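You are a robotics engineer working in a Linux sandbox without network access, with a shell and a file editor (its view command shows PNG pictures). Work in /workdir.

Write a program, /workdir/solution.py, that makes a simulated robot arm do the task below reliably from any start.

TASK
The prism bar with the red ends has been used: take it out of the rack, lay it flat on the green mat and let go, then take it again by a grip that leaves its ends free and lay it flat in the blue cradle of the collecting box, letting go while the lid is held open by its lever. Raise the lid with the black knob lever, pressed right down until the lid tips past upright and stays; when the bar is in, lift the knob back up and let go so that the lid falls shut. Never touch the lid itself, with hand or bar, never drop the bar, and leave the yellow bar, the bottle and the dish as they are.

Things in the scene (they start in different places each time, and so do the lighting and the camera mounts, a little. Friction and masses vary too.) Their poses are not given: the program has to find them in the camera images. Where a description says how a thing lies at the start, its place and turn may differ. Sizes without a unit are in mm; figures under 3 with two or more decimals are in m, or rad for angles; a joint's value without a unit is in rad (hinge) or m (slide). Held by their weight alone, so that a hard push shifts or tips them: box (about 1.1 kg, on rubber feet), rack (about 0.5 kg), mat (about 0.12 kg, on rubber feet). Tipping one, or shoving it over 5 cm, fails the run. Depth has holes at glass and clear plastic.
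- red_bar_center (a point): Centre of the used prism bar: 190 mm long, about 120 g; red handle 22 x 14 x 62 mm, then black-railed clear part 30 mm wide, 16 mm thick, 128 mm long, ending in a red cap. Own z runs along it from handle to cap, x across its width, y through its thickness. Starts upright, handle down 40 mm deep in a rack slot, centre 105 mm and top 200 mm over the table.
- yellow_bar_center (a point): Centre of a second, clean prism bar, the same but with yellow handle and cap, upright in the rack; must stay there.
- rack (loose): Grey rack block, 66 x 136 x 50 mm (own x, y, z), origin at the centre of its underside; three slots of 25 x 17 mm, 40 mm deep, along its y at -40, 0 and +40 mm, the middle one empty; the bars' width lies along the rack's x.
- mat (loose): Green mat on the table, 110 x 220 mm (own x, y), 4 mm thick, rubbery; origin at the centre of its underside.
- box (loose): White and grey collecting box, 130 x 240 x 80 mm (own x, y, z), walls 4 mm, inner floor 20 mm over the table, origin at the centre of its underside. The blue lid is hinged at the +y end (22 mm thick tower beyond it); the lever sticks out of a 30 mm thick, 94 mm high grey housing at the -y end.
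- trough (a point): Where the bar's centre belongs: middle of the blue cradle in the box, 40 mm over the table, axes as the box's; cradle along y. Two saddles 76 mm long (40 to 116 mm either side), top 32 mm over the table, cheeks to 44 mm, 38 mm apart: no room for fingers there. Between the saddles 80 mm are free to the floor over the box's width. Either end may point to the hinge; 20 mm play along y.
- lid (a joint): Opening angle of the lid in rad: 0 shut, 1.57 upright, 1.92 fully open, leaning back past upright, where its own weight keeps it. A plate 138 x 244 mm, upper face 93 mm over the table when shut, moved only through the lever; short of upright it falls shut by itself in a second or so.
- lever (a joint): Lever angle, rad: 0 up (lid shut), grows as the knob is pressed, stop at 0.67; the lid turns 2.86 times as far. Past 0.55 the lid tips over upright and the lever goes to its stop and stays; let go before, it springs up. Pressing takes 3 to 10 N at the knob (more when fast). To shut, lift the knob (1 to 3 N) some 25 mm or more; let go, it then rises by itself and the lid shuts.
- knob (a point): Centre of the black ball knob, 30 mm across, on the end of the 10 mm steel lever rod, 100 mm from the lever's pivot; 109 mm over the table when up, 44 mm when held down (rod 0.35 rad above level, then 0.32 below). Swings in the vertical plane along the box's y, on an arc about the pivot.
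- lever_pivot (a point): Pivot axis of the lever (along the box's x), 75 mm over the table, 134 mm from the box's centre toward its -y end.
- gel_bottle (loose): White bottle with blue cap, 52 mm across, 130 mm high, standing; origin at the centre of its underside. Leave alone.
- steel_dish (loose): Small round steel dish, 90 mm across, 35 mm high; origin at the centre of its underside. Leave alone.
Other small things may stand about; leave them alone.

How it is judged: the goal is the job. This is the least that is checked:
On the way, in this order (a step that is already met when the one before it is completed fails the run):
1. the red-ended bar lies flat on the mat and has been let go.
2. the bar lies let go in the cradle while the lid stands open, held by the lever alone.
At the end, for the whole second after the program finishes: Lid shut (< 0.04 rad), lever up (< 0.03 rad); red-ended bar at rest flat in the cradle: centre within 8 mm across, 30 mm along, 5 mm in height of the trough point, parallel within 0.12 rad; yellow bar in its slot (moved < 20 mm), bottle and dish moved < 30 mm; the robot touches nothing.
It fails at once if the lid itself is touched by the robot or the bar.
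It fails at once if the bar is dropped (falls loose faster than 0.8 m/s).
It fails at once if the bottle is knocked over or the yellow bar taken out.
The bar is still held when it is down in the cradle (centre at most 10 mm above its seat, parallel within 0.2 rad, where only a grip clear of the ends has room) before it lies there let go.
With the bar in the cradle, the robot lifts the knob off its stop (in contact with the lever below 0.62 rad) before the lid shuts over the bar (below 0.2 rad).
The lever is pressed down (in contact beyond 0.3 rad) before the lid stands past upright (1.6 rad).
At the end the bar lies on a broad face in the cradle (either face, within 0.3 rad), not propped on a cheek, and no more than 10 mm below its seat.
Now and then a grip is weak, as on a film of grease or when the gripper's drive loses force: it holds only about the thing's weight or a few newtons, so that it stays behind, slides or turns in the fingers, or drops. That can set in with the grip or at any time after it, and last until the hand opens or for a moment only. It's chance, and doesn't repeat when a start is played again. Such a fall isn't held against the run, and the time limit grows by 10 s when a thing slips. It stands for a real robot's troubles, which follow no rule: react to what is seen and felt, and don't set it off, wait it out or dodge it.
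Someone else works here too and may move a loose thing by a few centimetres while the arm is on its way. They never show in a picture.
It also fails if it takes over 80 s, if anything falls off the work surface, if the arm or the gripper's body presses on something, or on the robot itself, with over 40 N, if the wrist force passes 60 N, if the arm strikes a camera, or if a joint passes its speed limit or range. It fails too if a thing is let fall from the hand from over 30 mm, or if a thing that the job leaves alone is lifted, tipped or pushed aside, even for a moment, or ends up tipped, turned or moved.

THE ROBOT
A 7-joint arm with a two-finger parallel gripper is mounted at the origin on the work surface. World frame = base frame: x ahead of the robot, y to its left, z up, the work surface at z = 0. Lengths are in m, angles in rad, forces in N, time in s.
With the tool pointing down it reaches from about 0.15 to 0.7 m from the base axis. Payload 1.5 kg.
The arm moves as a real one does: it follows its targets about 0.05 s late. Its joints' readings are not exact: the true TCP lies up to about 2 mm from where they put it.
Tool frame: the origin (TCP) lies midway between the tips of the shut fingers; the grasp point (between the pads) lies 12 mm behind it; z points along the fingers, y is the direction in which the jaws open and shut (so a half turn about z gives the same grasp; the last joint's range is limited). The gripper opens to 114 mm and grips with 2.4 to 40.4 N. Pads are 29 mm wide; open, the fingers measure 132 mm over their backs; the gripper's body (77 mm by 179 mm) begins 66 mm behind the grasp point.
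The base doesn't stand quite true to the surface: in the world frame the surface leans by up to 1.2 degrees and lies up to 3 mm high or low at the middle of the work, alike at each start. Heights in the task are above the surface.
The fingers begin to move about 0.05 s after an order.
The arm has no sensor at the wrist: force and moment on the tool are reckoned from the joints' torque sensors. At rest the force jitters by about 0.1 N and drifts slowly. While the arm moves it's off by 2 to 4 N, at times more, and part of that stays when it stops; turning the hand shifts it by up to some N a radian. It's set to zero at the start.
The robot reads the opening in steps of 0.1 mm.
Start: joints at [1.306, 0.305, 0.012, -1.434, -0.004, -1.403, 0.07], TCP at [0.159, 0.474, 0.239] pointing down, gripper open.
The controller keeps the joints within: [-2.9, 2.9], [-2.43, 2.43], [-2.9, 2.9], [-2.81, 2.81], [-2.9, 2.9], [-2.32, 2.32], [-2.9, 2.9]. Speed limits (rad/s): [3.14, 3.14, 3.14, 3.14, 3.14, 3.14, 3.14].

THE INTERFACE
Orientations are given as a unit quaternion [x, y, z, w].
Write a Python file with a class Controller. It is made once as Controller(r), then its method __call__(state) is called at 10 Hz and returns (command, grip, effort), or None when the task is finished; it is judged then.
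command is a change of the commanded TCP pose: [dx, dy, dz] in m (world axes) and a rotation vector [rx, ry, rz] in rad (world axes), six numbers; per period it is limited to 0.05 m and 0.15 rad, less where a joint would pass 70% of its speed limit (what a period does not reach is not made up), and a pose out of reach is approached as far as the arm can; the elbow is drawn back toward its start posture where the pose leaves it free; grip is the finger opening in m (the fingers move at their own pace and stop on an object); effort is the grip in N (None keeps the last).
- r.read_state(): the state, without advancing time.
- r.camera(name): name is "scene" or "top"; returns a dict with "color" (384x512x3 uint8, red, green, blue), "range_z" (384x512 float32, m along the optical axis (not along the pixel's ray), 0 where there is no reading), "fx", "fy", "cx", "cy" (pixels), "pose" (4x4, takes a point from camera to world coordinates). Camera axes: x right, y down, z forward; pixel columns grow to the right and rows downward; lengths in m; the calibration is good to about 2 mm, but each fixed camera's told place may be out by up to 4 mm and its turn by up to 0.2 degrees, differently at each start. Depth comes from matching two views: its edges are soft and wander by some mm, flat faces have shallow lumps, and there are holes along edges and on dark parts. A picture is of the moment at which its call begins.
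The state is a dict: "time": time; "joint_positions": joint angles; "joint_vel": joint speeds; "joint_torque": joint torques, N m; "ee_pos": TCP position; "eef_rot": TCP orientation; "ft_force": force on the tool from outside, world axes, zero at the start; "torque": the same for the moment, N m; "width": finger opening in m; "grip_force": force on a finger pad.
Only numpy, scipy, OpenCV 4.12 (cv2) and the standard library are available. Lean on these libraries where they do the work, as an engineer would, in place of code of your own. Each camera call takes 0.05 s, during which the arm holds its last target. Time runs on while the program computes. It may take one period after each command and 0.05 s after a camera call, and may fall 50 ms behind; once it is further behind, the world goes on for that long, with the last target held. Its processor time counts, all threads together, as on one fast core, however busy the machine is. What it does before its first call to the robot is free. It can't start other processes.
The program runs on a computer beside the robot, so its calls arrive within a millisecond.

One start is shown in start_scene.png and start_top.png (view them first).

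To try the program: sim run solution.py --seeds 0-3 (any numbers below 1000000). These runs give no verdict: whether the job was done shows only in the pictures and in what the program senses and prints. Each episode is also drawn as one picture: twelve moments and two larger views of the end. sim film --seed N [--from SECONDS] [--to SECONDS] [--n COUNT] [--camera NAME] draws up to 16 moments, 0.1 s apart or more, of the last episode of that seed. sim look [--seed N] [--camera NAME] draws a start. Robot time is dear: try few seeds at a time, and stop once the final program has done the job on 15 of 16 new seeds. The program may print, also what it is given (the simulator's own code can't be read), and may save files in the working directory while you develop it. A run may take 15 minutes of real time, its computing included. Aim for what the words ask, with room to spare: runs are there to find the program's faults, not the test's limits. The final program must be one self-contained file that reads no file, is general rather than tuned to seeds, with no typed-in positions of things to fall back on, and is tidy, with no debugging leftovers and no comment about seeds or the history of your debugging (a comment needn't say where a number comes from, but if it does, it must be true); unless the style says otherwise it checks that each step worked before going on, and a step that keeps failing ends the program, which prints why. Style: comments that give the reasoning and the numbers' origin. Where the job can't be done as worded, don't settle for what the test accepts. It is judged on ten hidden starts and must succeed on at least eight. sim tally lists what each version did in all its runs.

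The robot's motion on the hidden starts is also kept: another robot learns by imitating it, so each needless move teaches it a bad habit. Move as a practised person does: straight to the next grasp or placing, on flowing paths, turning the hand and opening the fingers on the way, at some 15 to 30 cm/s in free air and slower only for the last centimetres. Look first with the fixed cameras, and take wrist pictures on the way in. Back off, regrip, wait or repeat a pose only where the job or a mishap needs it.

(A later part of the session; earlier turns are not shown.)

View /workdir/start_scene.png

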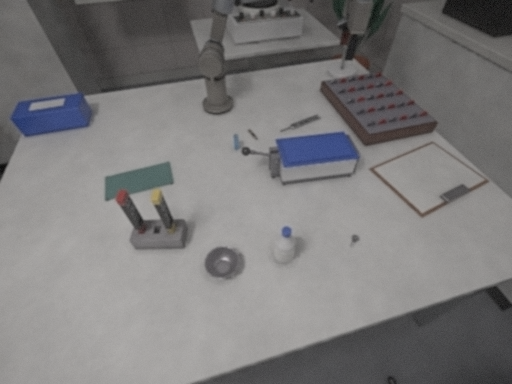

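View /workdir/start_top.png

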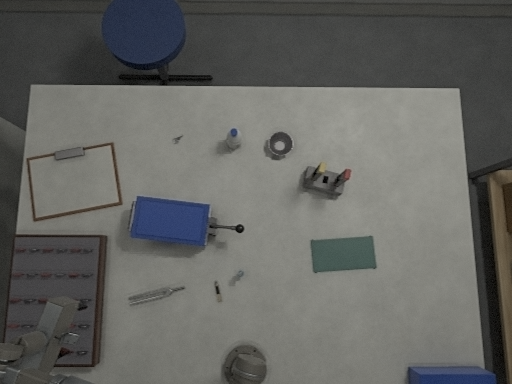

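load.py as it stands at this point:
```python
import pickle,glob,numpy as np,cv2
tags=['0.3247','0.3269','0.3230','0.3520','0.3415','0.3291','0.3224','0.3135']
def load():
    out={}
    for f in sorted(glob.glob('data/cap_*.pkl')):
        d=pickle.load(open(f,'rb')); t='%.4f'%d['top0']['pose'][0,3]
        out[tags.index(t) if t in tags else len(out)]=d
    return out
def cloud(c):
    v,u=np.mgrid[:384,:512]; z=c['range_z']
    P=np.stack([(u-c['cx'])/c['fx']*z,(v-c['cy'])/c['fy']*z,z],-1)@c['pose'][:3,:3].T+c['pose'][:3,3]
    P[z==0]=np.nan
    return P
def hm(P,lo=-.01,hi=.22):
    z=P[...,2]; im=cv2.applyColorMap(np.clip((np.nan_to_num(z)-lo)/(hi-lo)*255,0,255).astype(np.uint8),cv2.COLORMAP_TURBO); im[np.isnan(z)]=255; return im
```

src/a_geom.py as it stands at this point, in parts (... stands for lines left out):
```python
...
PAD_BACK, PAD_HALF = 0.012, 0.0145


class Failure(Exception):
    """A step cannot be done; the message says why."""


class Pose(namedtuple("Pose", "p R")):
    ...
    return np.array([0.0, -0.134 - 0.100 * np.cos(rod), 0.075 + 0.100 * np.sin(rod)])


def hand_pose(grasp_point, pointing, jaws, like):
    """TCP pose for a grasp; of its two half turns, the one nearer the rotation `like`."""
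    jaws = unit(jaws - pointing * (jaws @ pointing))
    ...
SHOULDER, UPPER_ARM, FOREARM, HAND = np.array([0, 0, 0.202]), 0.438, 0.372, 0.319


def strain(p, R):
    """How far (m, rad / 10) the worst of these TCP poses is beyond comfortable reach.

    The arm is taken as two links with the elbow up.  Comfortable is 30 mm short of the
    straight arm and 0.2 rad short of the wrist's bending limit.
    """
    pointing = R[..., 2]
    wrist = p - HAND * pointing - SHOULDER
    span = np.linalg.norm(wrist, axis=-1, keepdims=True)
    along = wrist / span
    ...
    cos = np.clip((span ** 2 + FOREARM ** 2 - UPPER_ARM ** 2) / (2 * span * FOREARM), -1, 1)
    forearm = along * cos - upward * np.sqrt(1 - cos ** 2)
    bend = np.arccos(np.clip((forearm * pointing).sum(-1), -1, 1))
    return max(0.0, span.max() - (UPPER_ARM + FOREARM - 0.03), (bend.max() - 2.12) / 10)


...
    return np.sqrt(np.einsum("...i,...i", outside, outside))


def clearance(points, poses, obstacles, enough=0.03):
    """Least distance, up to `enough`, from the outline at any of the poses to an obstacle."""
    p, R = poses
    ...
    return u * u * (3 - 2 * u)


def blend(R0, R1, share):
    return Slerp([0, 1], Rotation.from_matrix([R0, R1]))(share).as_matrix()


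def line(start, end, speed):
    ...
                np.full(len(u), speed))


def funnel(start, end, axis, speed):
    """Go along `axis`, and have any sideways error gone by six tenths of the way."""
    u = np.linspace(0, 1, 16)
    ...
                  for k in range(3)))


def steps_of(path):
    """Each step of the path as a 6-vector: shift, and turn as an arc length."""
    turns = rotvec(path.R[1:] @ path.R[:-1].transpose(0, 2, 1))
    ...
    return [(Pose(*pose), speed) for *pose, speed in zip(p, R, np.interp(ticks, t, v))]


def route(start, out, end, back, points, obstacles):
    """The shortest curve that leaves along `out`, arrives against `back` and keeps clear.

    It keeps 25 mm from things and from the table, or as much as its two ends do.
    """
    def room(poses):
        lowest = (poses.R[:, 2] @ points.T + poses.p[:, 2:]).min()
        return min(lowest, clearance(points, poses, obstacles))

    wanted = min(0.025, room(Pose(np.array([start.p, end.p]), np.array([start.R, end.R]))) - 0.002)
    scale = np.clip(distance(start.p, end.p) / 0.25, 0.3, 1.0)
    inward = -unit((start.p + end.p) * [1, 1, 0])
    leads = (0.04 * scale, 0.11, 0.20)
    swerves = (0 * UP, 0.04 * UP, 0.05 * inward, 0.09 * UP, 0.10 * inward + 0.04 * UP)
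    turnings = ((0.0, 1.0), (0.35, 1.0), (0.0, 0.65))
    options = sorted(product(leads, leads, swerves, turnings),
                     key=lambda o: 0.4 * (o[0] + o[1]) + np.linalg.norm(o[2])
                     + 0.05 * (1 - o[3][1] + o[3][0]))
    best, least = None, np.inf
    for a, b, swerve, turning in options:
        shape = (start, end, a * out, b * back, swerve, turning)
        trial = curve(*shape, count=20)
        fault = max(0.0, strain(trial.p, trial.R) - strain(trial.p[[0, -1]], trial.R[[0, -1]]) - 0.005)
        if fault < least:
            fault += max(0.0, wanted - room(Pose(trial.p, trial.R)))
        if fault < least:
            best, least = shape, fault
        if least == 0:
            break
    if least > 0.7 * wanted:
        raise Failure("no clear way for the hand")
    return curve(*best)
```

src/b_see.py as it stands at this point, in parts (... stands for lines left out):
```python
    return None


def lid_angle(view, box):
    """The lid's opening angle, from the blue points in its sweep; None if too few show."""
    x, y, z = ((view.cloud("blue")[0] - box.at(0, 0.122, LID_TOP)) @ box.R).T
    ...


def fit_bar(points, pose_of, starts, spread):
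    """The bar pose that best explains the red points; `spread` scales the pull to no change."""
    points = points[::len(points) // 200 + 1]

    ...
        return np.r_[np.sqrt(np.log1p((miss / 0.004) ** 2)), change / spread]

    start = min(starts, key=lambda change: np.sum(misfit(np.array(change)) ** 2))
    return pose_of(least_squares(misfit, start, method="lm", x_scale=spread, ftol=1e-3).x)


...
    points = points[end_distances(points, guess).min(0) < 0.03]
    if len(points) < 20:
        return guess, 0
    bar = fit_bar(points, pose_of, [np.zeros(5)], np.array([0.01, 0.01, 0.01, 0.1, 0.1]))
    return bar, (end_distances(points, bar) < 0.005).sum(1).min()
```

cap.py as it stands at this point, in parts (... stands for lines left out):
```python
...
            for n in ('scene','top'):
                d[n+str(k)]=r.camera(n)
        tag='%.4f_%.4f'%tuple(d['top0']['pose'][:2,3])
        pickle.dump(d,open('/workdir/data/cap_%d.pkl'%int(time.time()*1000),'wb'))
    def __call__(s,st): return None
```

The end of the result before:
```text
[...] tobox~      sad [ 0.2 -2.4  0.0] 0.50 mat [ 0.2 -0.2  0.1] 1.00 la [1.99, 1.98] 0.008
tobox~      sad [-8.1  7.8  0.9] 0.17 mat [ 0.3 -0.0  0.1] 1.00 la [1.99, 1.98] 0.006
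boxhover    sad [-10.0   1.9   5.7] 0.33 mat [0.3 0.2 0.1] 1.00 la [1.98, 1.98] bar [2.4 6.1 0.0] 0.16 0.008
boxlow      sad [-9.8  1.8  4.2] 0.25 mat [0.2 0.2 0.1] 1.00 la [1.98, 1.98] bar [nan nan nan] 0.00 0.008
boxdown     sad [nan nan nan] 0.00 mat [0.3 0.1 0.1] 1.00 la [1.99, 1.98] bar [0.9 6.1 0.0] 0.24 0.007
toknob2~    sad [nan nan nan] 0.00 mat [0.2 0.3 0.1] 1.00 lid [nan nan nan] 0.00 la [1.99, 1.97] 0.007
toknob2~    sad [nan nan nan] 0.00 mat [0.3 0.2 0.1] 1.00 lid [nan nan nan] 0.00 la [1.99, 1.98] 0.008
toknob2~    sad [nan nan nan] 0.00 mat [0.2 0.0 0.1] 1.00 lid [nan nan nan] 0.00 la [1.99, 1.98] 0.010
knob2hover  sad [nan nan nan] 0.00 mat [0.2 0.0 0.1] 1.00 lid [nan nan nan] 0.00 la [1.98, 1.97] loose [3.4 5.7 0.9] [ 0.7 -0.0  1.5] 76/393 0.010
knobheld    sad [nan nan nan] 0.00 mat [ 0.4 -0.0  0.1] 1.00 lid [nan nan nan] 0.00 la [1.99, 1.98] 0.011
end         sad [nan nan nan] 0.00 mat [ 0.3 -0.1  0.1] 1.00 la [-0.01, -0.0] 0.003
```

```bash
cd /workdir; python3 - <<'E'
s=open('src/a_geom.py').read()
def rep(a,b):
    global s
    assert s.count(a)==1,a
    s=s.replace(a,b)
def between(a,b,new):
    global s
    i=s.index(a); j=s.index(b,i); s=s[:i]+new+s[j:]
rep('''class Failure(Exception):
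    """A step cannot be done; the message says why."""
''','''class Mishap(Exception):
    """A step went wrong in a way that is worth another try."""


class Failure(Exception):
    """The job cannot be finished; the message says why."""
''')
between('''
    @property
    def yaw''','\n\ndef turn','')
between('def hand_pose','\n\n# ------','''def hand_poses(tcp, pointing, jaws):
    """The two TCP poses, half a turn apart, that point this way with the jaws along `jaws`."""
    jaws = unit(jaws - pointing * (jaws @ pointing))
    return [Pose(tcp, np.column_stack([np.cross(y, pointing), y, pointing])) for y in (jaws, -jaws)]


def stacked(poses):
    return Pose(np.array([pose.p for pose in poses]), np.array([pose.R for pose in poses]))
''')
rep('''def strain(p, R):''','''def strain(poses):''')
rep('''    straight arm and 0.2 rad short of the wrist's bending limit.
    """
    pointing = R[..., 2]
    wrist = p - HAND''','''    straight arm and 0.2 rad short of the limits of the last two joints.
    """
    jaws, pointing = poses.R[..., 1], poses.R[..., 2]
    wrist = poses.p - HAND''')
rep('''    return max(0.0, span.max() - (UPPER_ARM + FOREARM - 0.03), (bend.max() - 2.12) / 10)''',
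'''    twist = np.arccos(np.clip((np.cross(pointing, forearm) * jaws).sum(-1) / np.sin(bend), -1, 1))
    return max(0.0, span.max() - (UPPER_ARM + FOREARM - 0.03),
               (bend.max() - 2.12) / 10, (twist.max() - 2.7) / 10)''')
between('def clearance','\n\n# ------','''def clearance(points, poses, obstacles, enough):
    """Least distance, up to `enough`, from the outline at any of the poses to an obstacle."""
    cloud = points @ poses.R.transpose(0, 2, 1) + poses.p[:, None]
    low, high = cloud.min(1), cloud.max(1)
    least = enough
    for obstacle in obstacles:
        pose, half = obstacle
        extent = np.abs(pose.R) @ half + least
        near = ((low < pose.p + extent) & (high > pose.p - extent)).all(1)
        if near.any():
            least = min(least, block_distance(cloud[near], obstacle).min())
    return least


def lowest(points, poses):
    return (poses.R[:, 2] @ points.T + poses.p[:, 2:]).min()


def box_blocks(box):
    """The box as obstacles: four walls, the floor with the cradle, and the lever's housing."""
    return [block(box, (-0.065, -0.120, 0), (-0.061, 0.120, 0.080)),
            block(box, (0.061, -0.120, 0), (0.065, 0.120, 0.080)),
            block(box, (-0.065, -0.120, 0), (0.065, -0.116, 0.080)),
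            block(box, (-0.065, 0.116, 0), (0.065, 0.142, LID_TOP)),
            block(box, (-0.025, -0.116, 0), (0.025, -0.040, 0.044)),
            block(box, (-0.025, 0.040, 0), (0.025, 0.116, 0.044)),
            block(box, (-0.065, -0.120, 0), (0.065, 0.120, 0.020)),
            block(box, (-0.035, -0.150, 0), (0.035, -0.120, 0.094))]


def lid_block(box, lever):
    """The lid as an obstacle, some 8 mm oversize since a touch is never forgiven."""
    lid = box @ Pose(np.array([0, 0.122, LID_TOP]), turn(X, -2.86 * lever))
    return block(lid, (-0.077, -0.252, -0.016), (0.077, 0, 0.008))


def lever_blocks(box, lever):
    rod = box @ Pose(np.array([0, -0.134, 0.075]), turn(X, lever - 0.35))
    return [block(rod, (-0.005, -0.085, -0.005), (0.005, 0, 0.005)),
            block(rod, (-0.015, -0.115, -0.015), (0.015, -0.085, 0.015))]


# One way to do a step: how much worse it is than the ideal way (counted as m of clearance
# given up), the hand's poses, its outline, and whatever the step needs to know afterwards.
Option = namedtuple("Option", "cost poses points detail")


def choose(options, obstacles, present, what):
    """The cheapest option, with turning, strain and clearance under 20 mm added to its cost."""
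    def price(option):
        cos = (np.trace(present.R.T @ option.poses[0].R) - 1) / 2
        return option.cost + 0.004 * np.arccos(np.clip(cos, -1, 1))

    best, least = None, np.inf
    for cost, option in sorted(((price(o), o) for o in options), key=lambda pair: pair[0]):
        if cost >= least:
            break
        poses = stacked(option.poses)
        stretch = strain(poses)
        if stretch > 0.02 or lowest(option.points, poses) < -0.002:
            continue
        room = clearance(option.points, poses, obstacles, 0.02)
        total = cost + 2 * stretch + 0.02 - room
        if room > 0.002 and total < least:
            best, least = option, total
    if best is None:
        raise Failure(f"no room or reach to {what}")
    return best
''')
between('def route','\x00' if False else '    return curve(*best)','''def route(start, out, end, back, points, obstacles):
    """The shortest curve that leaves along `out`, arrives against `back` and keeps clear.

    It keeps 22 mm from things and from the table, or nearly as much as its two ends do.
    """
    def room(poses):
        return min(lowest(points, poses), clearance(points, poses, obstacles, 0.025))

    ends = stacked([start, end])
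    wanted, allowed = room(ends) - 0.003, strain(ends) + 0.005
    scale = np.clip(distance(start.p, end.p) / 0.25, 0.5, 1.0)
    inward = -unit((start.p + end.p) * [1, 1, 0])
    leads = (0.05 * scale, 0.11, 0.20)
    swerves = (0 * UP, 0.03 * UP, 0.04 * inward, 0.08 * UP, 0.09 * inward + 0.03 * UP)
    turnings = ((0.0, 1.0), (0.35, 1.0), (0.0, 0.65))
    shapes = sorted(product(leads, leads, swerves, turnings),
                    key=lambda o: 0.4 * (o[0] + o[1]) + np.linalg.norm(o[2])
                    + 0.05 * (1 - o[3][1] + o[3][0]))
    best, least = None, np.inf
    for rank, (a, b, swerve, turning) in enumerate(shapes):
        shape = (start, end, a * out, b * back, swerve, turning)
        trial = curve(*shape, count=24)
        fault = max(0.0, strain(trial) - allowed)
        if fault < least:
            fault += max(0.0, wanted - room(trial))
        if fault < least:
            best, least = shape, fault
        # A longer way round has to be worth it: the shortfall put up with grows with the rank.
        if least <= min(0.0002 * rank, max(0.0, 0.3 * wanted)):
            break
    if least > max(0.8 * wanted, 0.005):
        raise Failure("no clear way for the hand")
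''')
between('def blend','\n\ndef line','''def blend(R0, R1, share):
    return Rotation.from_rotvec(np.outer(share, rotvec(R1 @ R0.T))).as_matrix() @ R0
''')
rep('''def funnel(''','''def through(poses, speed):
    return Path(*stacked(poses), np.full(len(poses), speed))


def funnel(''')
between('def join','def steps_of','')
open('src/a_geom.py','w').write(s)

s=open('src/b_see.py').read()
rep('''"""The bar pose that best explains the red points; `spread` scales the pull to no change."""''','''"""The change of pose that best explains the red points; `spread` scales the pull to none."""''')
rep('''    return pose_of(least_squares(misfit, start, method="lm", x_scale=spread, ftol=1e-3).x)''','''    return least_squares(misfit, start, method="lm", x_scale=spread, ftol=1e-3, max_nfev=120).x''')
rep('''    bar = fit_bar(points, pose_of, [np.zeros(5)], np.array([0.01, 0.01, 0.01, 0.1, 0.1]))''','''    bar = pose_of(fit_bar(points, pose_of, [np.zeros(5)], np.array([0.01, 0.01, 0.01, 0.1, 0.1])))''')
rep('''def lid_angle(''','''def find_knob(view, near):
    """Centre of the black ball within 60 mm of `near`, if it is in full view."""
    centre, depth = view.camera.project(near)
    radius = abs(view.camera.project(near + KNOB_RADIUS * Y)[0][0] - centre[0])
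    reach = int(5 * radius)
    u0, v0 = np.maximum(centre.astype(int) - reach, 0)
    window = np.s_[v0:v0 + 2 * reach, u0:u0 + 2 * reach]
    height = view.height[window]
    # Closing fills the highlight; opening removes the rod.
    mask = ((view.light[window] < 0.45) & ((height > near[2] - 0.03) | (height < -0.5))).astype(np.uint8)
    mask = cv2.morphologyEx(mask, cv2.MORPH_CLOSE, np.ones((3, 3), np.uint8))
    mask = cv2.morphologyEx(mask, cv2.MORPH_OPEN, cv2.getStructuringElement(cv2.MORPH_ELLIPSE, (5, 5)))
    hand = grow(height > near[2] + 0.035, 2)
    for pixels in blobs(mask, 0.6 * np.pi * radius ** 2):
        if (np.linalg.norm(pixels - pixels.mean(0), axis=1).max() < 1.35 * radius
                and not values(hand, pixels).any()):
            return view.camera.meet(pixels.mean(0) + [u0, v0], near)
    return None


def lid_angle(''')
rep("centre, depth = view.camera.project(near)","centre = view.camera.project(near)[0]")
s+='''
def search_loose_bar(views, points, near):
    """The bar wherever it lies within 0.4 m: a handle-sized red patch with the cap's beside it."""
    spots = []
    for view in views:
        for pixels in blobs((view.tint("red") > 1.25) & (view.depth > 0), 8):
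            cloud = values(view.points, pixels)
            spot = np.median(cloud, axis=0).astype(float)
            size = np.percentile(np.linalg.norm(cloud - spot, axis=1), 85)
            if size < 0.04 and -0.01 < spot[2] < 0.22 and distance(spot[:2], near[:2]) < 0.4:
                spots.append((spot - 0.007 * UP, size))
    span = RED_ENDS[1][0] - RED_ENDS[0][0]
    best, most = None, 50
    for (handle, size), (cap, _) in product(spots, repeat=2):
        if size > 0.016 and abs(distance(handle, cap) - span) < 0.025:
            axis = unit(cap - handle)
            bar, support = fit_loose_bar(points, level_bar(cap - RED_ENDS[1][0] * axis, axis))
            explained = np.sum(end_distances(points, bar).min(0) < 0.005)
            if support >= 8 and explained > most:
                best, most = bar, explained
    return best


def find_clutter(view, known):
    """Blocks round whatever else stands on the table, in layers so that they taper with it."""
    other = in_work_area(view.points) & ~grow(view.height > 0.21, 4) & (view.height > 0.012)
    candidates = view.points[other]
    other[other] = np.min([block_distance(candidates, b) for b in known], axis=0) > 0.015
    found = []
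    for bottom, top in ((0.012, 0.06), (0.06, 0.112), (0.112, 0.21)):
        for pixels in blobs(other & (view.height > bottom) & (view.depth > 0), 12):
            cloud = values(view.points, pixels)
            centre, (width, length), angle = cv2.minAreaRect(cloud[:, :2].copy())
            frame = Pose(np.array([*centre, 0]), turn(UP, np.radians(angle)))
            found.append(block(frame, (-width / 2, -length / 2, 0),
                               (width / 2, length / 2, min(top, values(view.height, pixels).max()))))
    return found


class World:
    """Where the things are, kept up to date from the two cameras."""

    MOVED = 0.006   # a change this large is a real one, not noise

    def __init__(self, robot):
        self.robot = robot
        shots = {name: robot.camera(name) for name in ("top", "scene")}
        planes = {name: table_plane(shot) for name, shot in shots.items()}
        normal, spot = np.mean(list(planes.values()), axis=0)
        lean = tilt_between(UP, unit(normal))
        self.table = Pose(spot - lean @ (spot * [1, 1, 0]), lean)
        self.cameras = {name: Camera(shots[name], planes[name], self.table) for name in shots}
        self.align_cameras(*(View(self.cameras[name], shots[name]) for name in shots))
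        top, scene = (View(self.cameras[name], shots[name]) for name in shots)

        self.mat, box = find_patch(top, MAT), find_patch(top, LID)
        red, yellow = (self.cap((top, scene), colour) for colour in ("red", "yellow"))
        for name, thing in (("mat", self.mat), ("box", box), ("red bar", red), ("yellow bar", yellow)):
            if thing is None:
                raise Failure(f"the {name} is not to be seen")
        # The lid looks the same both ways round; the lever's end is the one with the knob.
        raised = scene.points[scene.height > 0.08]
        box = max((box, flat_pose(box.p, -box.R[:, 1])), key=lambda b: np.sum(
            np.linalg.norm(raised - b.at(*knob_in_box(0)), axis=1) < 0.025))
        self.box, self.lever = fit_patch(top, LID, box)[0] or box, 0.0
        self.set_rack(yellow, red - yellow)
        self.set_upright(red)
        self.clutter = []
        self.clutter = find_clutter(top, self.obstacles() + [self.bar_block()])

    def align_cameras(self, top, scene):
        """Each camera's place is a few mm out; meet halfway on the things both of them see."""
        lids = [find_patch(view, LID) for view in (top, scene)]
        pairs = [[None if lid is None else lid.p for lid in lids]]
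        pairs += [[find_cap(view, colour) for view in (top, scene)] for colour in ("red", "yellow")]
        gaps = [b - a for a, b in pairs if a is not None and b is not None and distance(a, b) < 0.02]
        if gaps:
            top.camera.origin += np.mean(gaps, axis=0) / 2
            scene.camera.origin -= np.mean(gaps, axis=0) / 2

    def look(self, *names):
        shots = [(name, self.robot.camera(name)) for name in names]
        return [View(self.cameras[name], shot) for name, shot in shots]

    @staticmethod
    def cap(views, colour, near=None):
        found = [p for p in (find_cap(view, colour, near) for view in views) if p is not None]
        return np.mean(found, axis=0) if found else None

    def set_rack(self, yellow, toward_red):
        """The rack's y is taken from the yellow bar's slot toward the red one's."""
        self.rack = flat_pose(yellow + unit(toward_red) * SLOT_SPAN / 2, toward_red)

    def set_upright(self, cap):
        self.bar, self.upright = Pose(np.array([*cap[:2], BAR_IN_RACK]), self.rack.R), True

    def set_lying(self, bar):
        """A bar that seems nearly flat on the mat or the table is exactly so."""
        rest = BAR_THICK / 2 + MAT_TOP * self.on_mat(bar)
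        if abs(bar.R[2, 2]) < 0.08 and abs(bar.p[2] - rest) < 0.005:
            bar = level_bar(np.array([*bar.p[:2], rest]), unit(bar.R[:, 2] * [1, 1, 0]))
        self.bar, self.upright = bar, False

    def on_mat(self, bar):
        return bool((np.abs((self.mat.inv() @ bar).p[:2]) < MAT_SIZE / 2).all())

    def bar_block(self):
        return self.bar, BAR_HALF

    def obstacles(self, lever=True):
        return [block(self.rack, (-0.033, -0.068, 0), (0.033, 0.068, 0.050)),
                (Pose(self.rack.at(0, -SLOT_SPAN / 2, BAR_IN_RACK), self.rack.R), BAR_HALF),
                *box_blocks(self.box), lid_block(self.box, self.lever),
                *(lever_blocks(self.box, self.lever) if lever else []), *self.clutter]

    # Each track_ method returns whether its thing has been moved.

    def track_rack(self, views):
        was = {"yellow": self.rack.at(0, -SLOT_SPAN / 2, 0)}
        if self.upright:
            was["red"] = self.bar.p

        def shifts():
            caps = {colour: self.cap(views, colour, spot) for colour, spot in was.items()}
            return {colour: (cap - was[colour]) * [1, 1, 0] for colour, cap in caps.items()
                    if cap is not None}

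        if all(np.linalg.norm(shift) < self.MOVED for shift in shifts().values()):
            return False
        views = self.look("top", "scene")
        seen = shifts()
        if all(np.linalg.norm(shift) < self.MOVED for shift in seen.values()):
            return False
        now = {colour: spot * [1, 1, 0] + seen.get(colour, next(iter(seen.values())))
               for colour, spot in was.items()}
        paired = self.upright and abs(distance(now["red"], now["yellow"]) - SLOT_SPAN) < 0.008
        self.set_rack(now["yellow"], now["red"] - now["yellow"] if paired else self.rack.R[:, 1])
        if self.upright:
            self.set_upright(now["red"])
        return True

    def track_mat(self, top):
        mat, share = fit_patch(top, MAT, self.mat)
        if share < 0.3 or distance(mat.p, self.mat.p) < self.MOVED:
            return False
        self.mat = mat
        return True

    def track_shut_box(self, scene):
        box, share = fit_patch(scene, LID, self.box)
        if share < 0.5 or distance(*(b.at(*knob_in_box(0)) for b in (box, self.box))) < self.MOVED:
            return False
        self.box = box
        return True

    def track_knob(self, scene):
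        was = self.box.at(*knob_in_box(self.lever))
        knob = find_knob(scene, was)
        if knob is None or distance(knob, was) < 1.5 * self.MOVED:
            return False
        self.box = self.box.moved(knob - was)
        return True

    def measure_cradle(self, top):
        """Take the box's pose from the saddles; it is good to 1 mm only if they are in full view."""
        fits = [fit_patch(top, SADDLES, self.box.moved(x * self.box.R[:, 0])) for x in (0, -0.03, 0.03)]
        box, share = max(fits, key=lambda fit: fit[1] > 0.85)
        if share > 0.85:
            self.box = box
        return share > 0.85

    def calibrate(self, top, bar):
        """Cancel the cameras' error across a level bar that the jaws hold centred.

        The cradle leaves 4 mm a side, which is less than the cameras' places may be out.
        """
        patch = Patch("red", RED_ENDS, bar.p[2], bar.p[2] + BAR_THICK / 2)
        guess = flat_pose(bar.p, bar.R[:, 2])
        seen, share = fit_patch(top, patch, guess, search=0.018, may_turn=False)
        if share > 0.45:
            error = guess.R[:, 0] * ((seen.p - guess.p) @ guess.R[:, 0])
            for camera in self.cameras.values():
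                camera.origin -= error
            self.box, self.rack, self.mat = (x.moved(-error) for x in (self.box, self.rack, self.mat))

'''
open('src/b_see.py','w').write(s)
E
cat > src/c_task.py <<'E'

# ---------------------------------------------------------------- ways to do each step

class Grip:
    """How the bar sits in the hand: as it was taken, and how far it has slipped since.

    A slip is a slide along the bar, a slide through its thickness, and a swing about the
    jaws' axis.
    """

    def __init__(self, taken, on_edge):
        self.taken, self.on_edge = taken, on_edge
        self.slip = np.zeros(3)
        self.slipped = False
        # Where along the bar the pads pinch it: they overlap it by the finger tips' last 14 mm.
        self.along = (-0.009 * UP - taken.p) @ taken.R[:, 2]

    def bar(self, slip=None):
        """The bar's pose in the tool frame."""
        slide, sink, swing = self.slip if slip is None else slip
        pinch = self.taken.at(0, 0, self.along)
        R = turn(Y, swing) @ self.taken.R
        return Pose(pinch + R @ [0, sink, slide - self.along], R)

    def long_end(self):
        return BAR_LENGTH / 2 + abs(self.along - self.slip[0])

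    def suits_cradle(self):
        """Upright fingers, with 5 mm to spare in the 80 mm between the saddles."""
        return (not self.slipped and not self.on_edge and abs(self.taken.R[2, 2]) < 0.1
                and abs(self.along) < 0.040 - PAD_HALF - 0.005)

    def check(self, points, hand):
        """Update the slip from red points; returns whether either end is over 12 mm astray."""
        if len(points) < 15 or self.on_edge:
            return False
        points = (points - hand.p) @ hand.R
        points[:, 1] = 0.0      # the jaws keep the bar centred, whatever the cameras' error
        if np.mean(end_distances(points, self.bar()).min(0) < 0.007) > 0.8:
            return False
        starts = product(np.arange(-0.09, 0.091, 0.03), [0], np.arange(-1.8, 1.81, 0.2))
        slip = fit_bar(points, self.bar, [self.slip, *starts], np.array([0.02, 0.002, 0.3]))
        astray = max(distance(self.bar(slip).at(0, 0, z), self.bar().at(0, 0, z))
                     for z in (-BAR_LENGTH / 2, BAR_LENGTH / 2))
        if astray < 0.012 or np.mean(end_distances(points, self.bar(slip)).min(0) < 0.007) < 0.6:
            return False
        self.slip, self.slipped = slip, True
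        return True


# The clear part is the heavier: by volume the centre of mass is 8 mm toward the cap.
BALANCE = 0.008
OPEN = BAR_WIDTH + 0.026    # 13 mm a side: room for the cameras' error, and quick to shut


def grasp_options(bar, upright):
    """Grasps across the bar's width, from either broad face, leaning toward either end.

    A bar taken with the hand leaning by some angle from its face's normal is later laid
    flat with the hand that far from vertical.  An upright bar is best taken at its centre
    of mass, from the side away from the yellow bar; where the arm cannot reach round to
    that side, it is taken near the top, over the yellow bar.
    """
    if upright:
        holds = [(0.000, BALANCE, 0.66), (0.001, BALANCE, 0.52), (0.001, BALANCE, 0.78),
                 (0.008, 0.070, 0.84), (0.009, 0.070, 0.94), (0.010, 0.078, 0.84)]
        faces, openings = (1, -1), (OPEN + 0.006,)
    else:
        holds = [(0.1 * abs(along - BALANCE) + 0.012 * abs(lean), along, lean)
                 for along in (BALANCE, -0.015, 0.035, 0.065, -0.065) for lean in (0, -0.35, 0.35, -0.7, 0.7)]
        faces, openings = (1,), (OPEN, 0.044, 0.038)
    for face, opening in product(faces, openings):
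        points = hand_points(opening)
        normal = face * bar.R[:, 1]
        for cost, along, lean in holds:
            pointing = -np.cos(lean) * normal - np.sin(lean) * bar.R[:, 2]
            # The fingers' deepest corner stops 2.5 mm short of the face the bar will lie on.
            stand_off = PAD_BACK * np.cos(lean) + PAD_HALF * abs(np.sin(lean)) + 0.0025 - BAR_THICK / 2
            tcp = bar.at(0, face * stand_off, along) + PAD_BACK * pointing
            for grasp in hand_poses(tcp, pointing, bar.R[:, 0]):
                hover = grasp.moved(-(0.045 if upright else 0.032) * pointing)
                yield Option(cost + 0.7 * (openings[0] - opening),
                             [grasp, hover, grasp.moved(0.06 * UP)], points, opening)


def mat_options(mat, grip):
    """Places on the mat with all of the bar on it, and room to take it again from above."""
    held = grip.bar([grip.slip[0], 0, 0])
    points = hand_points(OPEN, held)
    # A bar picked up on its edge is set down tipped 40 degrees, past its balance at 28.
    rolls = np.radians([50, 130, -50, -130] if grip.on_edge else [0, 180])
    for x, y, yaw, way, roll in product((0, -0.012, 0.012, -0.025, 0.025), (0, -0.008, 0.008),
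                                        (0, -0.15, 0.15, -0.3, 0.3), (-1, 1), rolls):
        if abs(x) + BAR_WIDTH / 2 + abs(np.sin(yaw)) * BAR_LENGTH / 2 > MAT_SIZE[0] / 2 - 0.006:
            continue
        flat = level_bar(mat.at(x, y, MAT_TOP + BAR_THICK / 2),
                         way * mat.R @ [-np.sin(yaw), np.cos(yaw), 0])
        rise = BAR_HALF[:2] @ np.abs([np.sin(roll), np.cos(roll)]) - BAR_THICK / 2
        put = Pose(flat.p + rise * UP, flat.R @ turn(UP, roll)) @ held.inv()
        if put.R[2, 2] < -0.5:
            again = max(hand_poses(flat.at(0, 0, BALANCE), -UP, flat.R[:, 0]),
                        key=lambda pose: pose.R[:, 1] @ put.R[:, 1])
            yield Option(0.15 * abs(x) + 0.3 * abs(y) + 0.012 * abs(yaw),
                         [put, put.moved(0.03 * UP), again], points, flat)


def knob_options(box, levers, opening):
    """The hand following the knob's arc: shut finger tips on the ball, or open ones round it."""
    points = hand_points(opening)
    for yaw, pitch, roll in product((0, -0.3, 0.3), (0, -0.2, 0.2, -0.35), (0, -0.2, 0.2)):
        R = box.R @ turn(UP, yaw) @ turn(X, pitch) @ turn(Y, roll)
        pointing = -R[:, 2]
        tcps = [box.at(*knob_in_box(lever)) for lever in levers]
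        if opening:
            tcps = [tcp + PAD_BACK * pointing for tcp in tcps]
        else:
            # The ball turns with the lever and so rolls 10 mm along the tips.
            tcps = [tcp - KNOB_RADIUS * (pointing + (lever - LEVER_STOP / 2) * R[:, 1])
                    for tcp, lever in zip(tcps, levers)]
        for pose in hand_poses(tcps[0], pointing, R[:, 0]):
            yield Option(0.01 * abs(yaw) + 0.02 * (abs(pitch) + abs(roll)),
                         [Pose(tcp, pose.R) for tcp in tcps], points, None)


# ---------------------------------------------------------------- moving

class Arm:
    """Motions, as generators that yield once per control period."""

    def __init__(self, robot, table):
        self.robot, self.table = robot, table
        self.state = robot.read_state()
        self.aim = self.last_aim = self.sent = self.hand
        self.speed, self.heading = 0.0, np.zeros(3)
        self.opening, self.effort = self.width, 20.0
        self.trim, self.trim_gain = np.zeros(6), 0.0
        self.carrying = False

    @property
    def hand(self):
        return self.table.inv() @ Pose(self.state["ee_pos"],
                                       Rotation.from_quat(self.state["eef_rot"]).as_matrix())

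    @property
    def width(self):
        return self.state["width"]

    @property
    def force(self):
        return self.state["ft_force"]

    def sense(self, state):
        """Take in the state, and trim away the few mm that friction leaves the arm short."""
        self.state = state
        hand, aim, last = self.hand, self.aim, self.last_aim
        behind = np.r_[aim.p - hand.p, rotvec(aim.R @ hand.R.T)]
        step = np.r_[aim.p - last.p, rotvec(aim.R @ last.R.T)]
        self.trim += self.trim_gain * (behind - 0.4 * step)     # its lag is 0.4 of a period
        self.last_aim = aim

    def command(self):
        target = Pose(self.aim.p + self.trim[:3], turn(self.trim[3:], 1) @ self.aim.R)
        change = np.r_[self.table.R @ (target.p - self.sent.p),
                       self.table.R @ rotvec(target.R @ self.sent.R.T)]
        self.sent = target
        return change, self.opening, self.effort

    def step(self, pose, speed, gain):
        if distance(pose.p, self.aim.p) > 1e-5:
            self.heading = unit(pose.p - self.aim.p)
        self.aim, self.speed, self.trim_gain = pose, speed, gain
        yield
        if self.carrying and self.width < 0.008:
            self.carrying = False
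            raise Mishap("the bar has left the fingers")

    def wait(self, periods, gain=0.0):
        for _ in range(periods):
            yield from self.step(self.aim, 0.0, gain)

    def follow(self, path, last_speed=0.0, free=True, limit=14.0, watch=None):
        """Follow a path, stopping at an unexpected force.  Returns False if `watch` broke it off.

        The watch is called every 0.6 s, and with True at the end.  There is no trimming in
        contact (not `free`), where it would only build up force.
        """
        ticks = schedule(path, self.speed, last_speed)
        unloaded = self.force
        for count, (pose, speed) in enumerate(ticks, 1):
            yield from self.step(pose, speed, free * (0.25 if speed < 1.1 * SLOW else 0.05))
            if distance(self.force, unloaded) > limit:
                self.speed = 0.0
                yield from self.step(self.aim.moved(-0.012 * self.heading), 0.0, 0.0)
                raise Mishap("the hand met something")
            left = len(ticks) - count
            if watch and (left == 0 or (count % 6 == 0 and left > 3)) and watch(left == 0):
                return False
        return True

    def shift(self, step, speed, last_speed=0.0, **how):
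        yield from self.follow(line(self.aim, self.aim.moved(step), speed), last_speed, **how)

    def touch_down(self, goal, care, beyond):
        """Lower to `goal`, gently for the last `care` and up to `beyond` past it, until 3 N is felt.

        Returns how far above the goal the hand stopped, and leaves it there unloaded.
        """
        if self.aim.p[2] > goal.p[2] + care + 0.002:
            yield from self.follow(funnel(self.aim, goal.moved(care * UP), UP, SLOW), GENTLE)
        lifts = [self.force[2]]
        sideways_only = np.array([1, 1, 0, 0, 0, 0])
        while self.aim.p[2] > goal.p[2] - beyond:
            pose = Pose(np.array([*goal.p[:2], self.aim.p[2] - GENTLE * PERIOD]), goal.R)
            yield from self.step(pose, GENTLE, 0.25 * sideways_only)
            if self.force[2] > np.median(lifts) + 3.0:
                break
            lifts.append(self.force[2])
        height = self.hand.p[2]
        # Fingers that open while pressed on the mat would drag it along.
        yield from self.step(Pose(np.array([*goal.p[:2], height + 0.0015]), goal.R), 0.0, 0.0)
        return height - goal.p[2]

    def close(self, effort):
        """Shut the fingers until they stop; returns whether they hold something firmly."""
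        self.opening, self.effort = 0.0, effort
        for count in range(12):
            before = self.width
            yield from self.wait(1, gain=0.25 * (self.width > BAR_WIDTH + 0.016))
            firm = self.state["grip_force"] > 0.6 * effort
            if count and abs(self.width - before) < (0.008 if firm else 0.0005):
                break
        return firm and 0.011 < self.width < 0.037

    def release(self, opening):
        """Open, and wait until the fingers stand 4 mm off each side."""
        self.carrying, self.opening = False, opening
        clear = min(self.width + 0.008, opening - 0.001)
        for _ in range(8):
            yield from self.wait(1)
            if self.width > clear:
                return
        raise Failure("the fingers do not open")


# ---------------------------------------------------------------- the job

class Controller:
    TRIES = 6

    def __init__(self, r):
        self.grip = None
        self.laid_on_mat = self.rested_on_mat = False
        try:
            self.world = World(r)
        except Failure as failure:
            print("Giving up:", failure)
            self.job = None
            return
        self.arm = Arm(r, self.world.table)
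        self.job = self.do_job()

    def __call__(self, state):
        if self.job is None:
            return None
        self.arm.sense(state)
        try:
            next(self.job)
        except StopIteration:
            return None
        except Failure as failure:
            print("Giving up:", failure)
            return None
        return self.arm.command()

    def do_job(self):
        yield from self.persist(self.open_lid, self.back_off)
        yield from self.persist(self.move_bar, self.recover_bar)
        yield from self.persist(self.shut_lid, self.back_off)
        print("Done: the bar is in the cradle and the lid is shut.")

    def persist(self, step, recover):
        """Do a step, recovering from its mishaps, until it works or has gone wrong too often."""
        for attempt in range(self.TRIES):
            try:
                if attempt:
                    yield from recover()
                return (yield from step())
            except Mishap as mishap:
                print(f"{self.arm.state['time']:.1f} s, {step.__name__}: {mishap}")
                self.arm.speed = 0.0
        raise Failure(f"{step.__name__} went wrong {self.TRIES} times")

    def outline(self):
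        return hand_points(self.arm.width, self.grip.bar()) if self.grip else hand_points(
            max(self.arm.opening, OPEN))

    def travel(self, plan, watch, out=UP, last_speed=SLOW):
        """Go through free air to where `plan` says, planning anew whenever `watch` sees a change.

        `plan` returns the pose to reach, the way back from it, and the step's own plan,
        which is handed on.
        """
        arm, world = self.arm, self.world
        for _ in range(self.TRIES):
            goal, back, chosen = plan()
            obstacles = world.obstacles() + ([] if self.grip else [world.bar_block()])
            path = route(arm.aim, out, goal, back, self.outline(), obstacles)
            if (yield from arm.follow(path, last_speed, watch=watch)):
                return chosen
            out = arm.heading
            if arm.speed < 1.5 * SLOW:
                out, arm.speed = UP, 0.0
        raise Failure("things will not keep still")

    def back_off(self):
        yield from self.arm.shift(0.05 * UP, FAST)

    def stand_aside(self, spot, side):
        """Take the arm out of the cameras' way: high, drawn in and swung 0.6 rad from `spot`."""
        bearing = np.arctan2(spot[1], spot[0]) + 0.6 * side
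        poses = hand_poses(np.array([0.33 * np.cos(bearing), 0.33 * np.sin(bearing), 0.26]), -UP,
                           np.array([np.cos(bearing), np.sin(bearing), 0]))
        goal = max(poses, key=lambda pose: pose.R[:, 1] @ self.arm.aim.R[:, 1])
        yield from self.travel(lambda: (goal, 0 * UP, None), None, last_speed=0.0)

    def red_points(self, views, centre, radius=0.16):
        return red_points(views, centre, radius, self.arm.hand, self.arm.width)

    def bar_slipped(self, views):
        hand = self.arm.hand
        slipped = self.grip.check(self.red_points(views, hand.p, self.grip.long_end() + 0.07), hand)
        if slipped:
            slide, _, swing = self.grip.slip
            print(f"{self.arm.state['time']:.1f} s: the bar has slid {slide * 1000:.0f} mm "
                  f"and swung {swing:.2f} rad in the fingers")
        return slipped

    # ---- the lid

    def plan_knob(self, levers, opening):
        world = self.world
        obstacles = world.obstacles(lever=False) + [world.bar_block()]
        obstacles += [lid_block(world.box, lever) for lever in (0.0, 0.15, 0.3)]
        poses = choose(knob_options(world.box, levers, opening), obstacles, self.arm.aim,
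                       "work the knob").poses
        return poses[0].moved((0.045 if opening else 0.03) * UP), UP, poses

    def open_lid(self):
        arm, world = self.arm, self.world

        def watch(_):
            scene, = world.look("scene")
            return world.track_shut_box(scene) | world.track_rack([scene])

        arm.opening = 0.0
        # Right down to 3 mm short of the stop; the lever runs the rest by itself.
        poses = yield from self.travel(lambda: self.plan_knob(np.linspace(0, 0.64, 10), 0.0),
                                       watch, out=0 * UP)
        yield from arm.follow(line(arm.aim, poses[0].moved(0.002 * UP), SLOW), 0.06)
        yield from arm.follow(through([arm.aim] + poses[1:], 0.07), free=False, limit=25)
        yield from arm.shift(0.035 * UP, FAST, 0.15, free=False)
        scene, = world.look("scene")
        if (lid_angle(scene, world.box) or 0.0) < 1.7:
            raise Mishap("the lid did not stay open")
        world.lever = LEVER_STOP
        world.track_rack([scene])

    def shut_lid(self):
        arm, world = self.arm, self.world
        # 42 mm up the lid is well short of upright, and its weight does the rest.
        levers = np.linspace(LEVER_STOP, 0.25, 8)
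        arm.opening = OPEN
        if distance(arm.aim.p, self.plan_knob(levers, OPEN)[0].p) > 0.005:
            yield from self.go_to_knob(levers)
        poses = self.plan_knob(levers, OPEN)[2]
        yield from arm.follow(funnel(arm.aim, poses[0], UP, SLOW), limit=8)
        if not (yield from arm.close(effort=15.0)):
            yield from arm.release(OPEN)
            yield from self.back_off()
            yield from self.stand_aside(poses[0].p, -1)
            world.track_knob(*world.look("scene"))
            raise Mishap("no firm grip on the knob")
        yield from arm.follow(through(poses, SLOW), free=False)
        yield from arm.release(OPEN)
        # The knob rises between the open fingers; the tips end 30 mm above it.
        clear = world.box.at(*knob_in_box(0))[2] + KNOB_RADIUS + 0.03
        yield from arm.shift((clear - arm.aim.p[2]) * UP, FAST)
        for _ in range(12):
            angle = lid_angle(*world.look("scene"), world.box)
            if angle is not None and angle < 0.025:
                return
            yield from arm.wait(1)
        if angle is None or angle < 1.7:
            raise Failure("the lid has not fallen right shut")
        raise Mishap("the lid is still open")

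    def go_to_knob(self, levers):
        def watch(last):
            return not last and self.world.track_knob(*self.world.look("scene"))

        yield from self.travel(lambda: self.plan_knob(levers, OPEN), watch)

    # ---- the bar

    def move_bar(self):
        while True:
            if self.grip is None:
                yield from self.take_bar()
            if self.rested_on_mat and self.grip.suits_cradle():
                return (yield from self.lay_in_cradle())
            yield from self.lay_on_mat()

    def recover_bar(self):
        """A bar still in the fingers goes back to the mat for a new grip; a lost one is looked for."""
        arm, world = self.arm, self.world
        if arm.carrying:
            self.grip.slipped = True
            return
        last = world.bar.p if self.grip is None else arm.hand.p
        self.grip, arm.opening = None, OPEN
        yield from self.back_off()
        for side in (-1, 1, None):
            views = world.look("top", "scene")
            cap = world.cap(views, "red", world.rack.at(0, SLOT_SPAN / 2, 0))
            if cap is not None:
                return world.set_upright(cap)
            bar = search_loose_bar(views, self.red_points(views, last, 0.5), last)
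            if bar is not None:
                return world.set_lying(bar)
            if side:
                yield from self.stand_aside(last, side)
        raise Failure("the red bar is not to be seen")

    def take_bar(self):
        arm, world = self.arm, self.world

        def plan():
            chosen = choose(grasp_options(world.bar, world.upright), world.obstacles(), arm.aim,
                            "grip the bar")
            grasp, hover, _ = chosen.poses
            arm.opening = chosen.detail
            return hover, -grasp.R[:, 2], grasp

        def watch(last):
            if world.upright:
                return world.track_rack(world.look("scene"))
            if not last:
                return False
            views = world.look("top", "scene")
            bar, support = fit_loose_bar(self.red_points(views, world.bar.p), world.bar)
            if support < 8:
                raise Mishap("the bar is not where it was")
            was = world.bar
            world.set_lying(bar)
            return max(distance(was.at(0, 0, z), world.bar.at(0, 0, z)) for z in (-0.05, 0.05)) > 0.010

        planned = world.bar
        grasp = yield from self.travel(plan, watch)
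        if not world.upright:
            grasp = plan()[2]
        yield from arm.follow(funnel(arm.aim, grasp, grasp.R[:, 2], SLOW), limit=8)
        for attempt in range(2):
            if (yield from arm.close(effort=35.0)):
                break
            yield from arm.release(OPEN)
        else:
            yield from arm.shift(-0.03 * grasp.R[:, 2], SLOW)
            raise Mishap("no firm grip on the bar")

        # The jaws have centred and squared the bar; its other freedoms are as they were seen.
        seen = arm.hand.inv() @ world.bar
        axis, across = unit(seen.R[:, 2] * [1, 0, 1]), Y * np.sign(seen.R[1, 0])
        taken = Pose(seen.p * [1, 0, 1], np.column_stack([across, np.cross(axis, across), axis]))
        on_edge = not world.upright and arm.width < (BAR_THICK + HANDLE_WIDTH) / 2
        if on_edge:
            taken = taken @ Pose(-Y * (BAR_WIDTH - BAR_THICK) / 2, turn(UP, np.pi / 2))
        self.grip, arm.carrying = Grip(taken, on_edge), True
        if self.laid_on_mat and not on_edge and world.on_mat(world.bar):
            self.rested_on_mat = True
        self.laid_on_mat = False
        if world.upright:
            yield from self.lift_from_rack()
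        else:
            yield from self.lift_lying_bar()

    def lift_from_rack(self):
        arm, world = self.arm, self.world
        start, world.upright = arm.aim, False
        yield from arm.shift((SLOT_DEPTH + 0.016) * UP, 0.12, SLOW, free=False)
        top, scene = world.look("top", "scene")
        world.track_mat(top)
        if self.bar_slipped([top, scene]):
            rise = (arm.hand @ self.grip.bar()).p[2] - BAR_IN_RACK
            if rise < SLOT_DEPTH:
                # Its handle never left the slot: seat it again before letting go.
                arm.speed = 0.0
                yield from arm.touch_down(arm.aim.moved(-max(rise, 0) * UP), 0.005, 0.003)
                yield from arm.release(OPEN)
                yield from arm.shift(-0.04 * start.R[:, 2], SLOW)
                self.grip, world.upright = None, True
                raise Mishap("the bar stayed behind in the rack")

    def lift_lying_bar(self):
        arm, world = self.arm, self.world
        top, = world.look("top")
        bar = arm.hand @ self.grip.bar()
        if not self.grip.on_edge and abs(bar.R[2, 2]) < 0.05:
            world.calibrate(top, bar)
        self.cradle_measured = world.measure_cradle(top)
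        in_box = (np.abs((world.box.inv() @ bar).p[:2]) < LID_SIZE / 2).all()
        yield from arm.shift((0.085 if in_box else 0.02) * UP, FAST, 0.12, free=False)

    def lay_on_mat(self):
        arm, world, grip = self.arm, self.world, self.grip

        def plan():
            chosen = choose(mat_options(world.mat, grip), world.obstacles(), arm.aim,
                            "lay the bar on the mat")
            # A loose bar may swing on, so it is kept high enough to hang straight down.
            height = 0.03 + grip.slipped * grip.long_end()
            return chosen.poses[0].moved(height * UP), UP, (chosen.poses[0], chosen.detail)

        def watch(last):
            views = world.look("scene", "top") if last else world.look("scene")
            was_firm = not grip.slipped
            if (last or was_firm) and self.bar_slipped(views) and was_firm:
                raise Mishap("the bar is loose in the fingers")
            return last and world.track_mat(views[1])

        if grip.slipped:
            rise = grip.long_end() + LID_TOP + 0.015 - arm.aim.p[2]
            yield from arm.shift(max(rise, 0.005) * UP, FAST, SLOW)
        put, flat = yield from self.travel(plan, watch)
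        if grip.slipped:
            chosen = choose(mat_options(world.mat, grip), world.obstacles(), arm.aim,
                            "lay the bar on the mat")
            put, flat = chosen.poses[0], chosen.detail
            yield from self.unfold(put)
        above = yield from arm.touch_down(put, 0.008, 0.010)
        if above > 0.012:
            raise Mishap("the bar came down on something")
        yield from arm.release(OPEN)
        self.grip, self.laid_on_mat = None, True
        world.set_lying(flat)
        if grip.on_edge:
            yield from arm.shift(-0.04 * put.R[:, 2], SLOW)

    def unfold(self, put):
        """Stand a swung bar's low end on the mat, ease the grip, and lay it down about that end."""
        arm, grip = self.arm, self.grip
        slide, _, swing = grip.slip
        if abs(swing) < 0.1:
            return
        end = min((-BAR_LENGTH / 2, BAR_LENGTH / 2), key=lambda z: (put @ grip.bar()).at(0, 0, z)[2])
        angles = np.linspace(swing, 0, 12)
        ends = [(put @ grip.bar([slide, 0, angle])).at(0, 0, end) for angle in angles]
        poses = [put.moved(ends[-1] - spot - UP * BAR_THICK / 2 * (1 - np.cos(angle)))
                 for spot, angle in zip(ends, angles)]
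        poses = [pose for pose in poses if pose.p[2] > put.p[2] + 0.008] or poses[:1]
        yield from arm.follow(funnel(arm.aim, poses[0].moved(0.008 * UP), UP, 0.15))
        yield from arm.touch_down(poses[0], 0.008, 0.001)
        arm.effort = 6.0
        if len(poses) > 1:
            yield from arm.follow(through([arm.aim] + poses[1:], 0.12), GENTLE, free=False)

    def lay_in_cradle(self):
        arm, world, grip = self.arm, self.world, self.grip

        def plan():
            # Either end may point to the hinge.
            seats = [level_bar(world.box.at(0, 0, SEAT), way * world.box.R[:, 1]) for way in (1, -1)]
            puts = [Pose(seat.p, seat.R @ turn(UP, roll)) @ grip.bar().inv()
                    for seat in seats for roll in (0, np.pi)]
            put = min((put for put in puts if put.R[2, 2] < 0), key=lambda put: (
                100 * strain(stacked([put])) - put.R[:, 1] @ arm.aim.R[:, 1]))
            # At 75 mm over its seat the bar passes 13 mm above the lever's housing.
            return put.moved(0.075 * UP), UP, put

        def watch(_):
            scene, = world.look("scene")
            if self.bar_slipped([scene]):
                raise Mishap("the bar is loose in the fingers")
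            if world.track_knob(scene):
                self.cradle_measured = False
                return True
            return world.track_rack([scene])

        while True:
            if not self.cradle_measured:
                yield from self.stand_aside(world.box.p, -1)
                self.cradle_measured = world.measure_cradle(*world.look("top"))
                if not self.cradle_measured:
                    raise Failure("the cradle is not to be seen")
            put = yield from self.travel(plan, watch)
            if self.cradle_measured:
                break
        # On a cheek the bar stops 12 mm high; then feel for the gap on either side.
        for aside in (0.0, 0.004, -0.004, 0.008, -0.008):
            above = yield from arm.touch_down(put.moved(aside * world.box.R[:, 0]), 0.016, 0.005)
            if above < 0.006:
                break
            print(f"{arm.state['time']:.1f} s: the bar stopped {above * 1000:.0f} mm above its seat")
            yield from arm.shift(0.012 * UP, SLOW)
        else:
            yield from arm.shift(0.06 * UP, SLOW)
            raise Mishap("the bar will not go down into the cradle")
        world.set_lying(arm.hand @ grip.bar())
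        yield from arm.release(OPEN)
        self.grip = None
        yield from arm.shift(0.045 * UP, FAST, 0.2)
        yield from self.go_to_knob(np.linspace(LEVER_STOP, 0.25, 8))
        self.check_seated()

    def check_seated(self):
        """With the hand over the knob the whole cradle shows."""
        world = self.world
        views = world.look("top", "scene")
        seat = level_bar(world.box.at(0, 0, SEAT), world.bar.R[:, 2])
        bar, support = fit_loose_bar(self.red_points(views, seat.p), seat)
        local = world.box.inv() @ bar
        if (support < 8 or (np.abs(local.p - SEAT * UP) > [0.008, 0.025, 0.0048]).any()
                or np.hypot(local.R[0, 2], local.R[2, 2]) > 0.08):
            raise Mishap("the bar does not lie right in the cradle")
E
sed -i '/planned = world.bar/d; s/self.laid_on_mat = self.rested_on_mat = False/self.laid_on_mat = self.rested_on_mat = self.cradle_measured = False/' src/c_task.py
cat > build.sh <<'E'
cat src/a_geom.py src/b_see.py src/c_task.py > solution.py
cat solution.py src/dev.py > dev.py
E
cat > src/dev.py <<'E'

import pickle,time,os
_C=Controller
class Rec:
    def __init__(s,r): s.r=r; s.n=0; s.nm=None
    def read_state(s): return s.r.read_state()
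    def camera(s,n):
        st=s.r.read_state(); c=s.r.camera(n)
        if s.nm is None:
            s.nm='/workdir/data/e_%.4f'%c['pose'][0,3]; print(s.nm); s.pics=[]
        s.pics.append((n,st,c)); return c
def where(g):
    o=[]
    while g is not None: o.append(g.gi_code.co_name); g=g.gi_yieldfrom
    return '/'.join(o[3:-1])
class Controller(_C):
    def __init__(s,r):
        s.rec=Rec(r); s.log=[]; s.t0={}; super().__init__(s.rec)
    def tamper(s,tag,st,out): return out
    def __call__(s,st):
        tag=where(s.job); a=s.arm; aim=a.aim; t=time.process_time()
        try: out=super().__call__(st)
        except Exception:
            import traceback; print(traceback.format_exc()); out=None
        s.log.append((tag+' %.0fms'%((time.process_time()-t)*1e3),st,tuple(aim),tuple(a.hand),a.trim.copy()))
        if out is None:
            for f in os.listdir('/workdir/data'):
                if ('/workdir/data/'+f).startswith(s.rec.nm+'_'): os.remove('/workdir/data/'+f)
            pickle.dump(dict(log=s.log),open(s.rec.nm+'.pkl','wb'))
            for i,p in enumerate(s.rec.pics): pickle.dump(p,open(s.rec.nm+'_%03d.pic'%i,'wb'))
            return None
        return s.tamper(tag,st,out)
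E
sh build.sh
cat > t5.py <<'E'
# offline: perception + planning on the saved starts, no robot
from load import load
import solution as S, numpy as np, time
from solution import *
np.set_printoptions(precision=3,suppress=True,linewidth=220)
class Fake:
    def __init__(s,d): s.d=d
    def camera(s,n): return s.d[n+'0']
    def read_state(s): return s.d['state']
def chain(c,verbose=True):
    w,a=c.world,c.arm; o=''; T=[]; rooms=[]
    def go(goal,back,out,pts,ob):
        t=time.time(); p=route(a.aim,out,goal,back,pts,ob); T.append(time.time()-t)
        rooms.append((round(1e3*clearance(pts,p,ob,.04)),round(np.linalg.norm(np.diff(p.p,axis=0),axis=1).sum()/distance(a.aim.p,goal.p),1),round(1e3*strain(p))))
    hov,_,ps=c.plan_knob(np.linspace(0,.64,10),0.); go(hov,UP,0*UP,hand_points(OPEN),w.obstacles()+[w.bar_block()]); o+='knobtilt %.2f'%np.arccos(-hov.R[2,2])
    a.aim=ps[-1].moved(.035*UP); w.lever=.67
    t=time.time(); ch=choose(grasp_options(w.bar,True),w.obstacles(),a.aim,'grasp'); T.append(time.time()-t); g,h,_=ch.poses
    o+=' grasp c%.3f clr %.0f'%(ch.cost,1e3*clearance(ch.points,stacked(ch.poses),w.obstacles(),.04))
    go(h,-g.R[:,2],UP,hand_points(.062),w.obstacles()+[w.bar_block()])
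    grip=Grip(g.inv()@w.bar,False); a.aim=g.moved(.056*UP)
    t=time.time(); ch=choose(mat_options(w.mat,grip),w.obstacles(),a.aim,'mat'); T.append(time.time()-t)
    o+=' mat c%.3f clr %.0f turn %.1f'%(ch.cost,1e3*clearance(ch.points,stacked(ch.poses),w.obstacles(),.04),np.linalg.norm(rotvec(ch.poses[0].R@g.R.T)))
    go(ch.poses[1],UP,UP,hand_points(.03,grip.bar()),w.obstacles()); a.aim=ch.poses[0]; w.set_lying(ch.detail)
    t=time.time(); ch=choose(grasp_options(w.bar,False),w.obstacles(),a.aim,'regrasp'); T.append(time.time()-t); g,h,_=ch.poses; o+=' re c%.3f'%ch.cost
    go(h,UP,UP,hand_points(OPEN),w.obstacles()+[w.bar_block()])
    grip=Grip(g.inv()@w.bar,False); a.aim=g.moved(.02*UP); o+='' if grip.suits_cradle() else ' NOSUIT'
    seat=level_bar(w.box.at(0,0,SEAT),w.box.R[:,1]*np.sign(w.box.R[:,1]@w.bar.R[:,2])); put=seat@grip.bar().inv()
    go(put.moved(.075*UP),UP,UP,hand_points(.03,grip.bar()),w.obstacles()); a.aim=put.moved(.045*UP); w.set_lying(seat)
    o+=' bottle %.0f'%(1e3*clearance(hand_points(OPEN),stacked([put]),w.clutter,.04))
    hov,_,ps=c.plan_knob(np.linspace(.67,.25,8),OPEN); go(hov,UP,UP,hand_points(OPEN),w.obstacles()+[w.bar_block()])
    return o+' '+str(rooms).replace('np.float64','').replace(' ','')+' '+str([round(t*1e3) for t in T])
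if __name__=='__main__':
  D=load()
  for i in sorted(D):
    t=time.time(); c=Controller(Fake(D[i])); t=time.time()-t
    try: print(i,'%.2f'%t,len(c.world.clutter),chain(c))
    except Failure as f: print(i,'FAIL',f)
E
OMP_NUM_THREADS=1 python3 t5.py
```

```text
0 FAIL no room or reach to mat
1 FAIL no room or reach to mat
2 FAIL no room or reach to mat
3 FAIL no room or reach to mat
4 FAIL no room or reach to mat
5 FAIL no room or reach to mat
6 FAIL no room or reach to mat
7 FAIL no room or reach to mat
8 FAIL no room or reach to mat
9 FAIL no room or reach to mat
10 FAIL no room or reach to mat
11 FAIL no room or reach to mat
12 FAIL no room or reach to work the knob
13 FAIL no room or reach to work the knob
14 FAIL no room or reach to mat
15 FAIL no room or reach to mat
16 FAIL no room or reach to mat
17 FAIL no room or reach to mat
18 FAIL no room or reach to mat
19 FAIL no room or reach to mat
20 FAIL no room or reach to mat
21 FAIL no room or reach to mat
22 FAIL no room or reach to mat
23 FAIL no room or reach to mat
```

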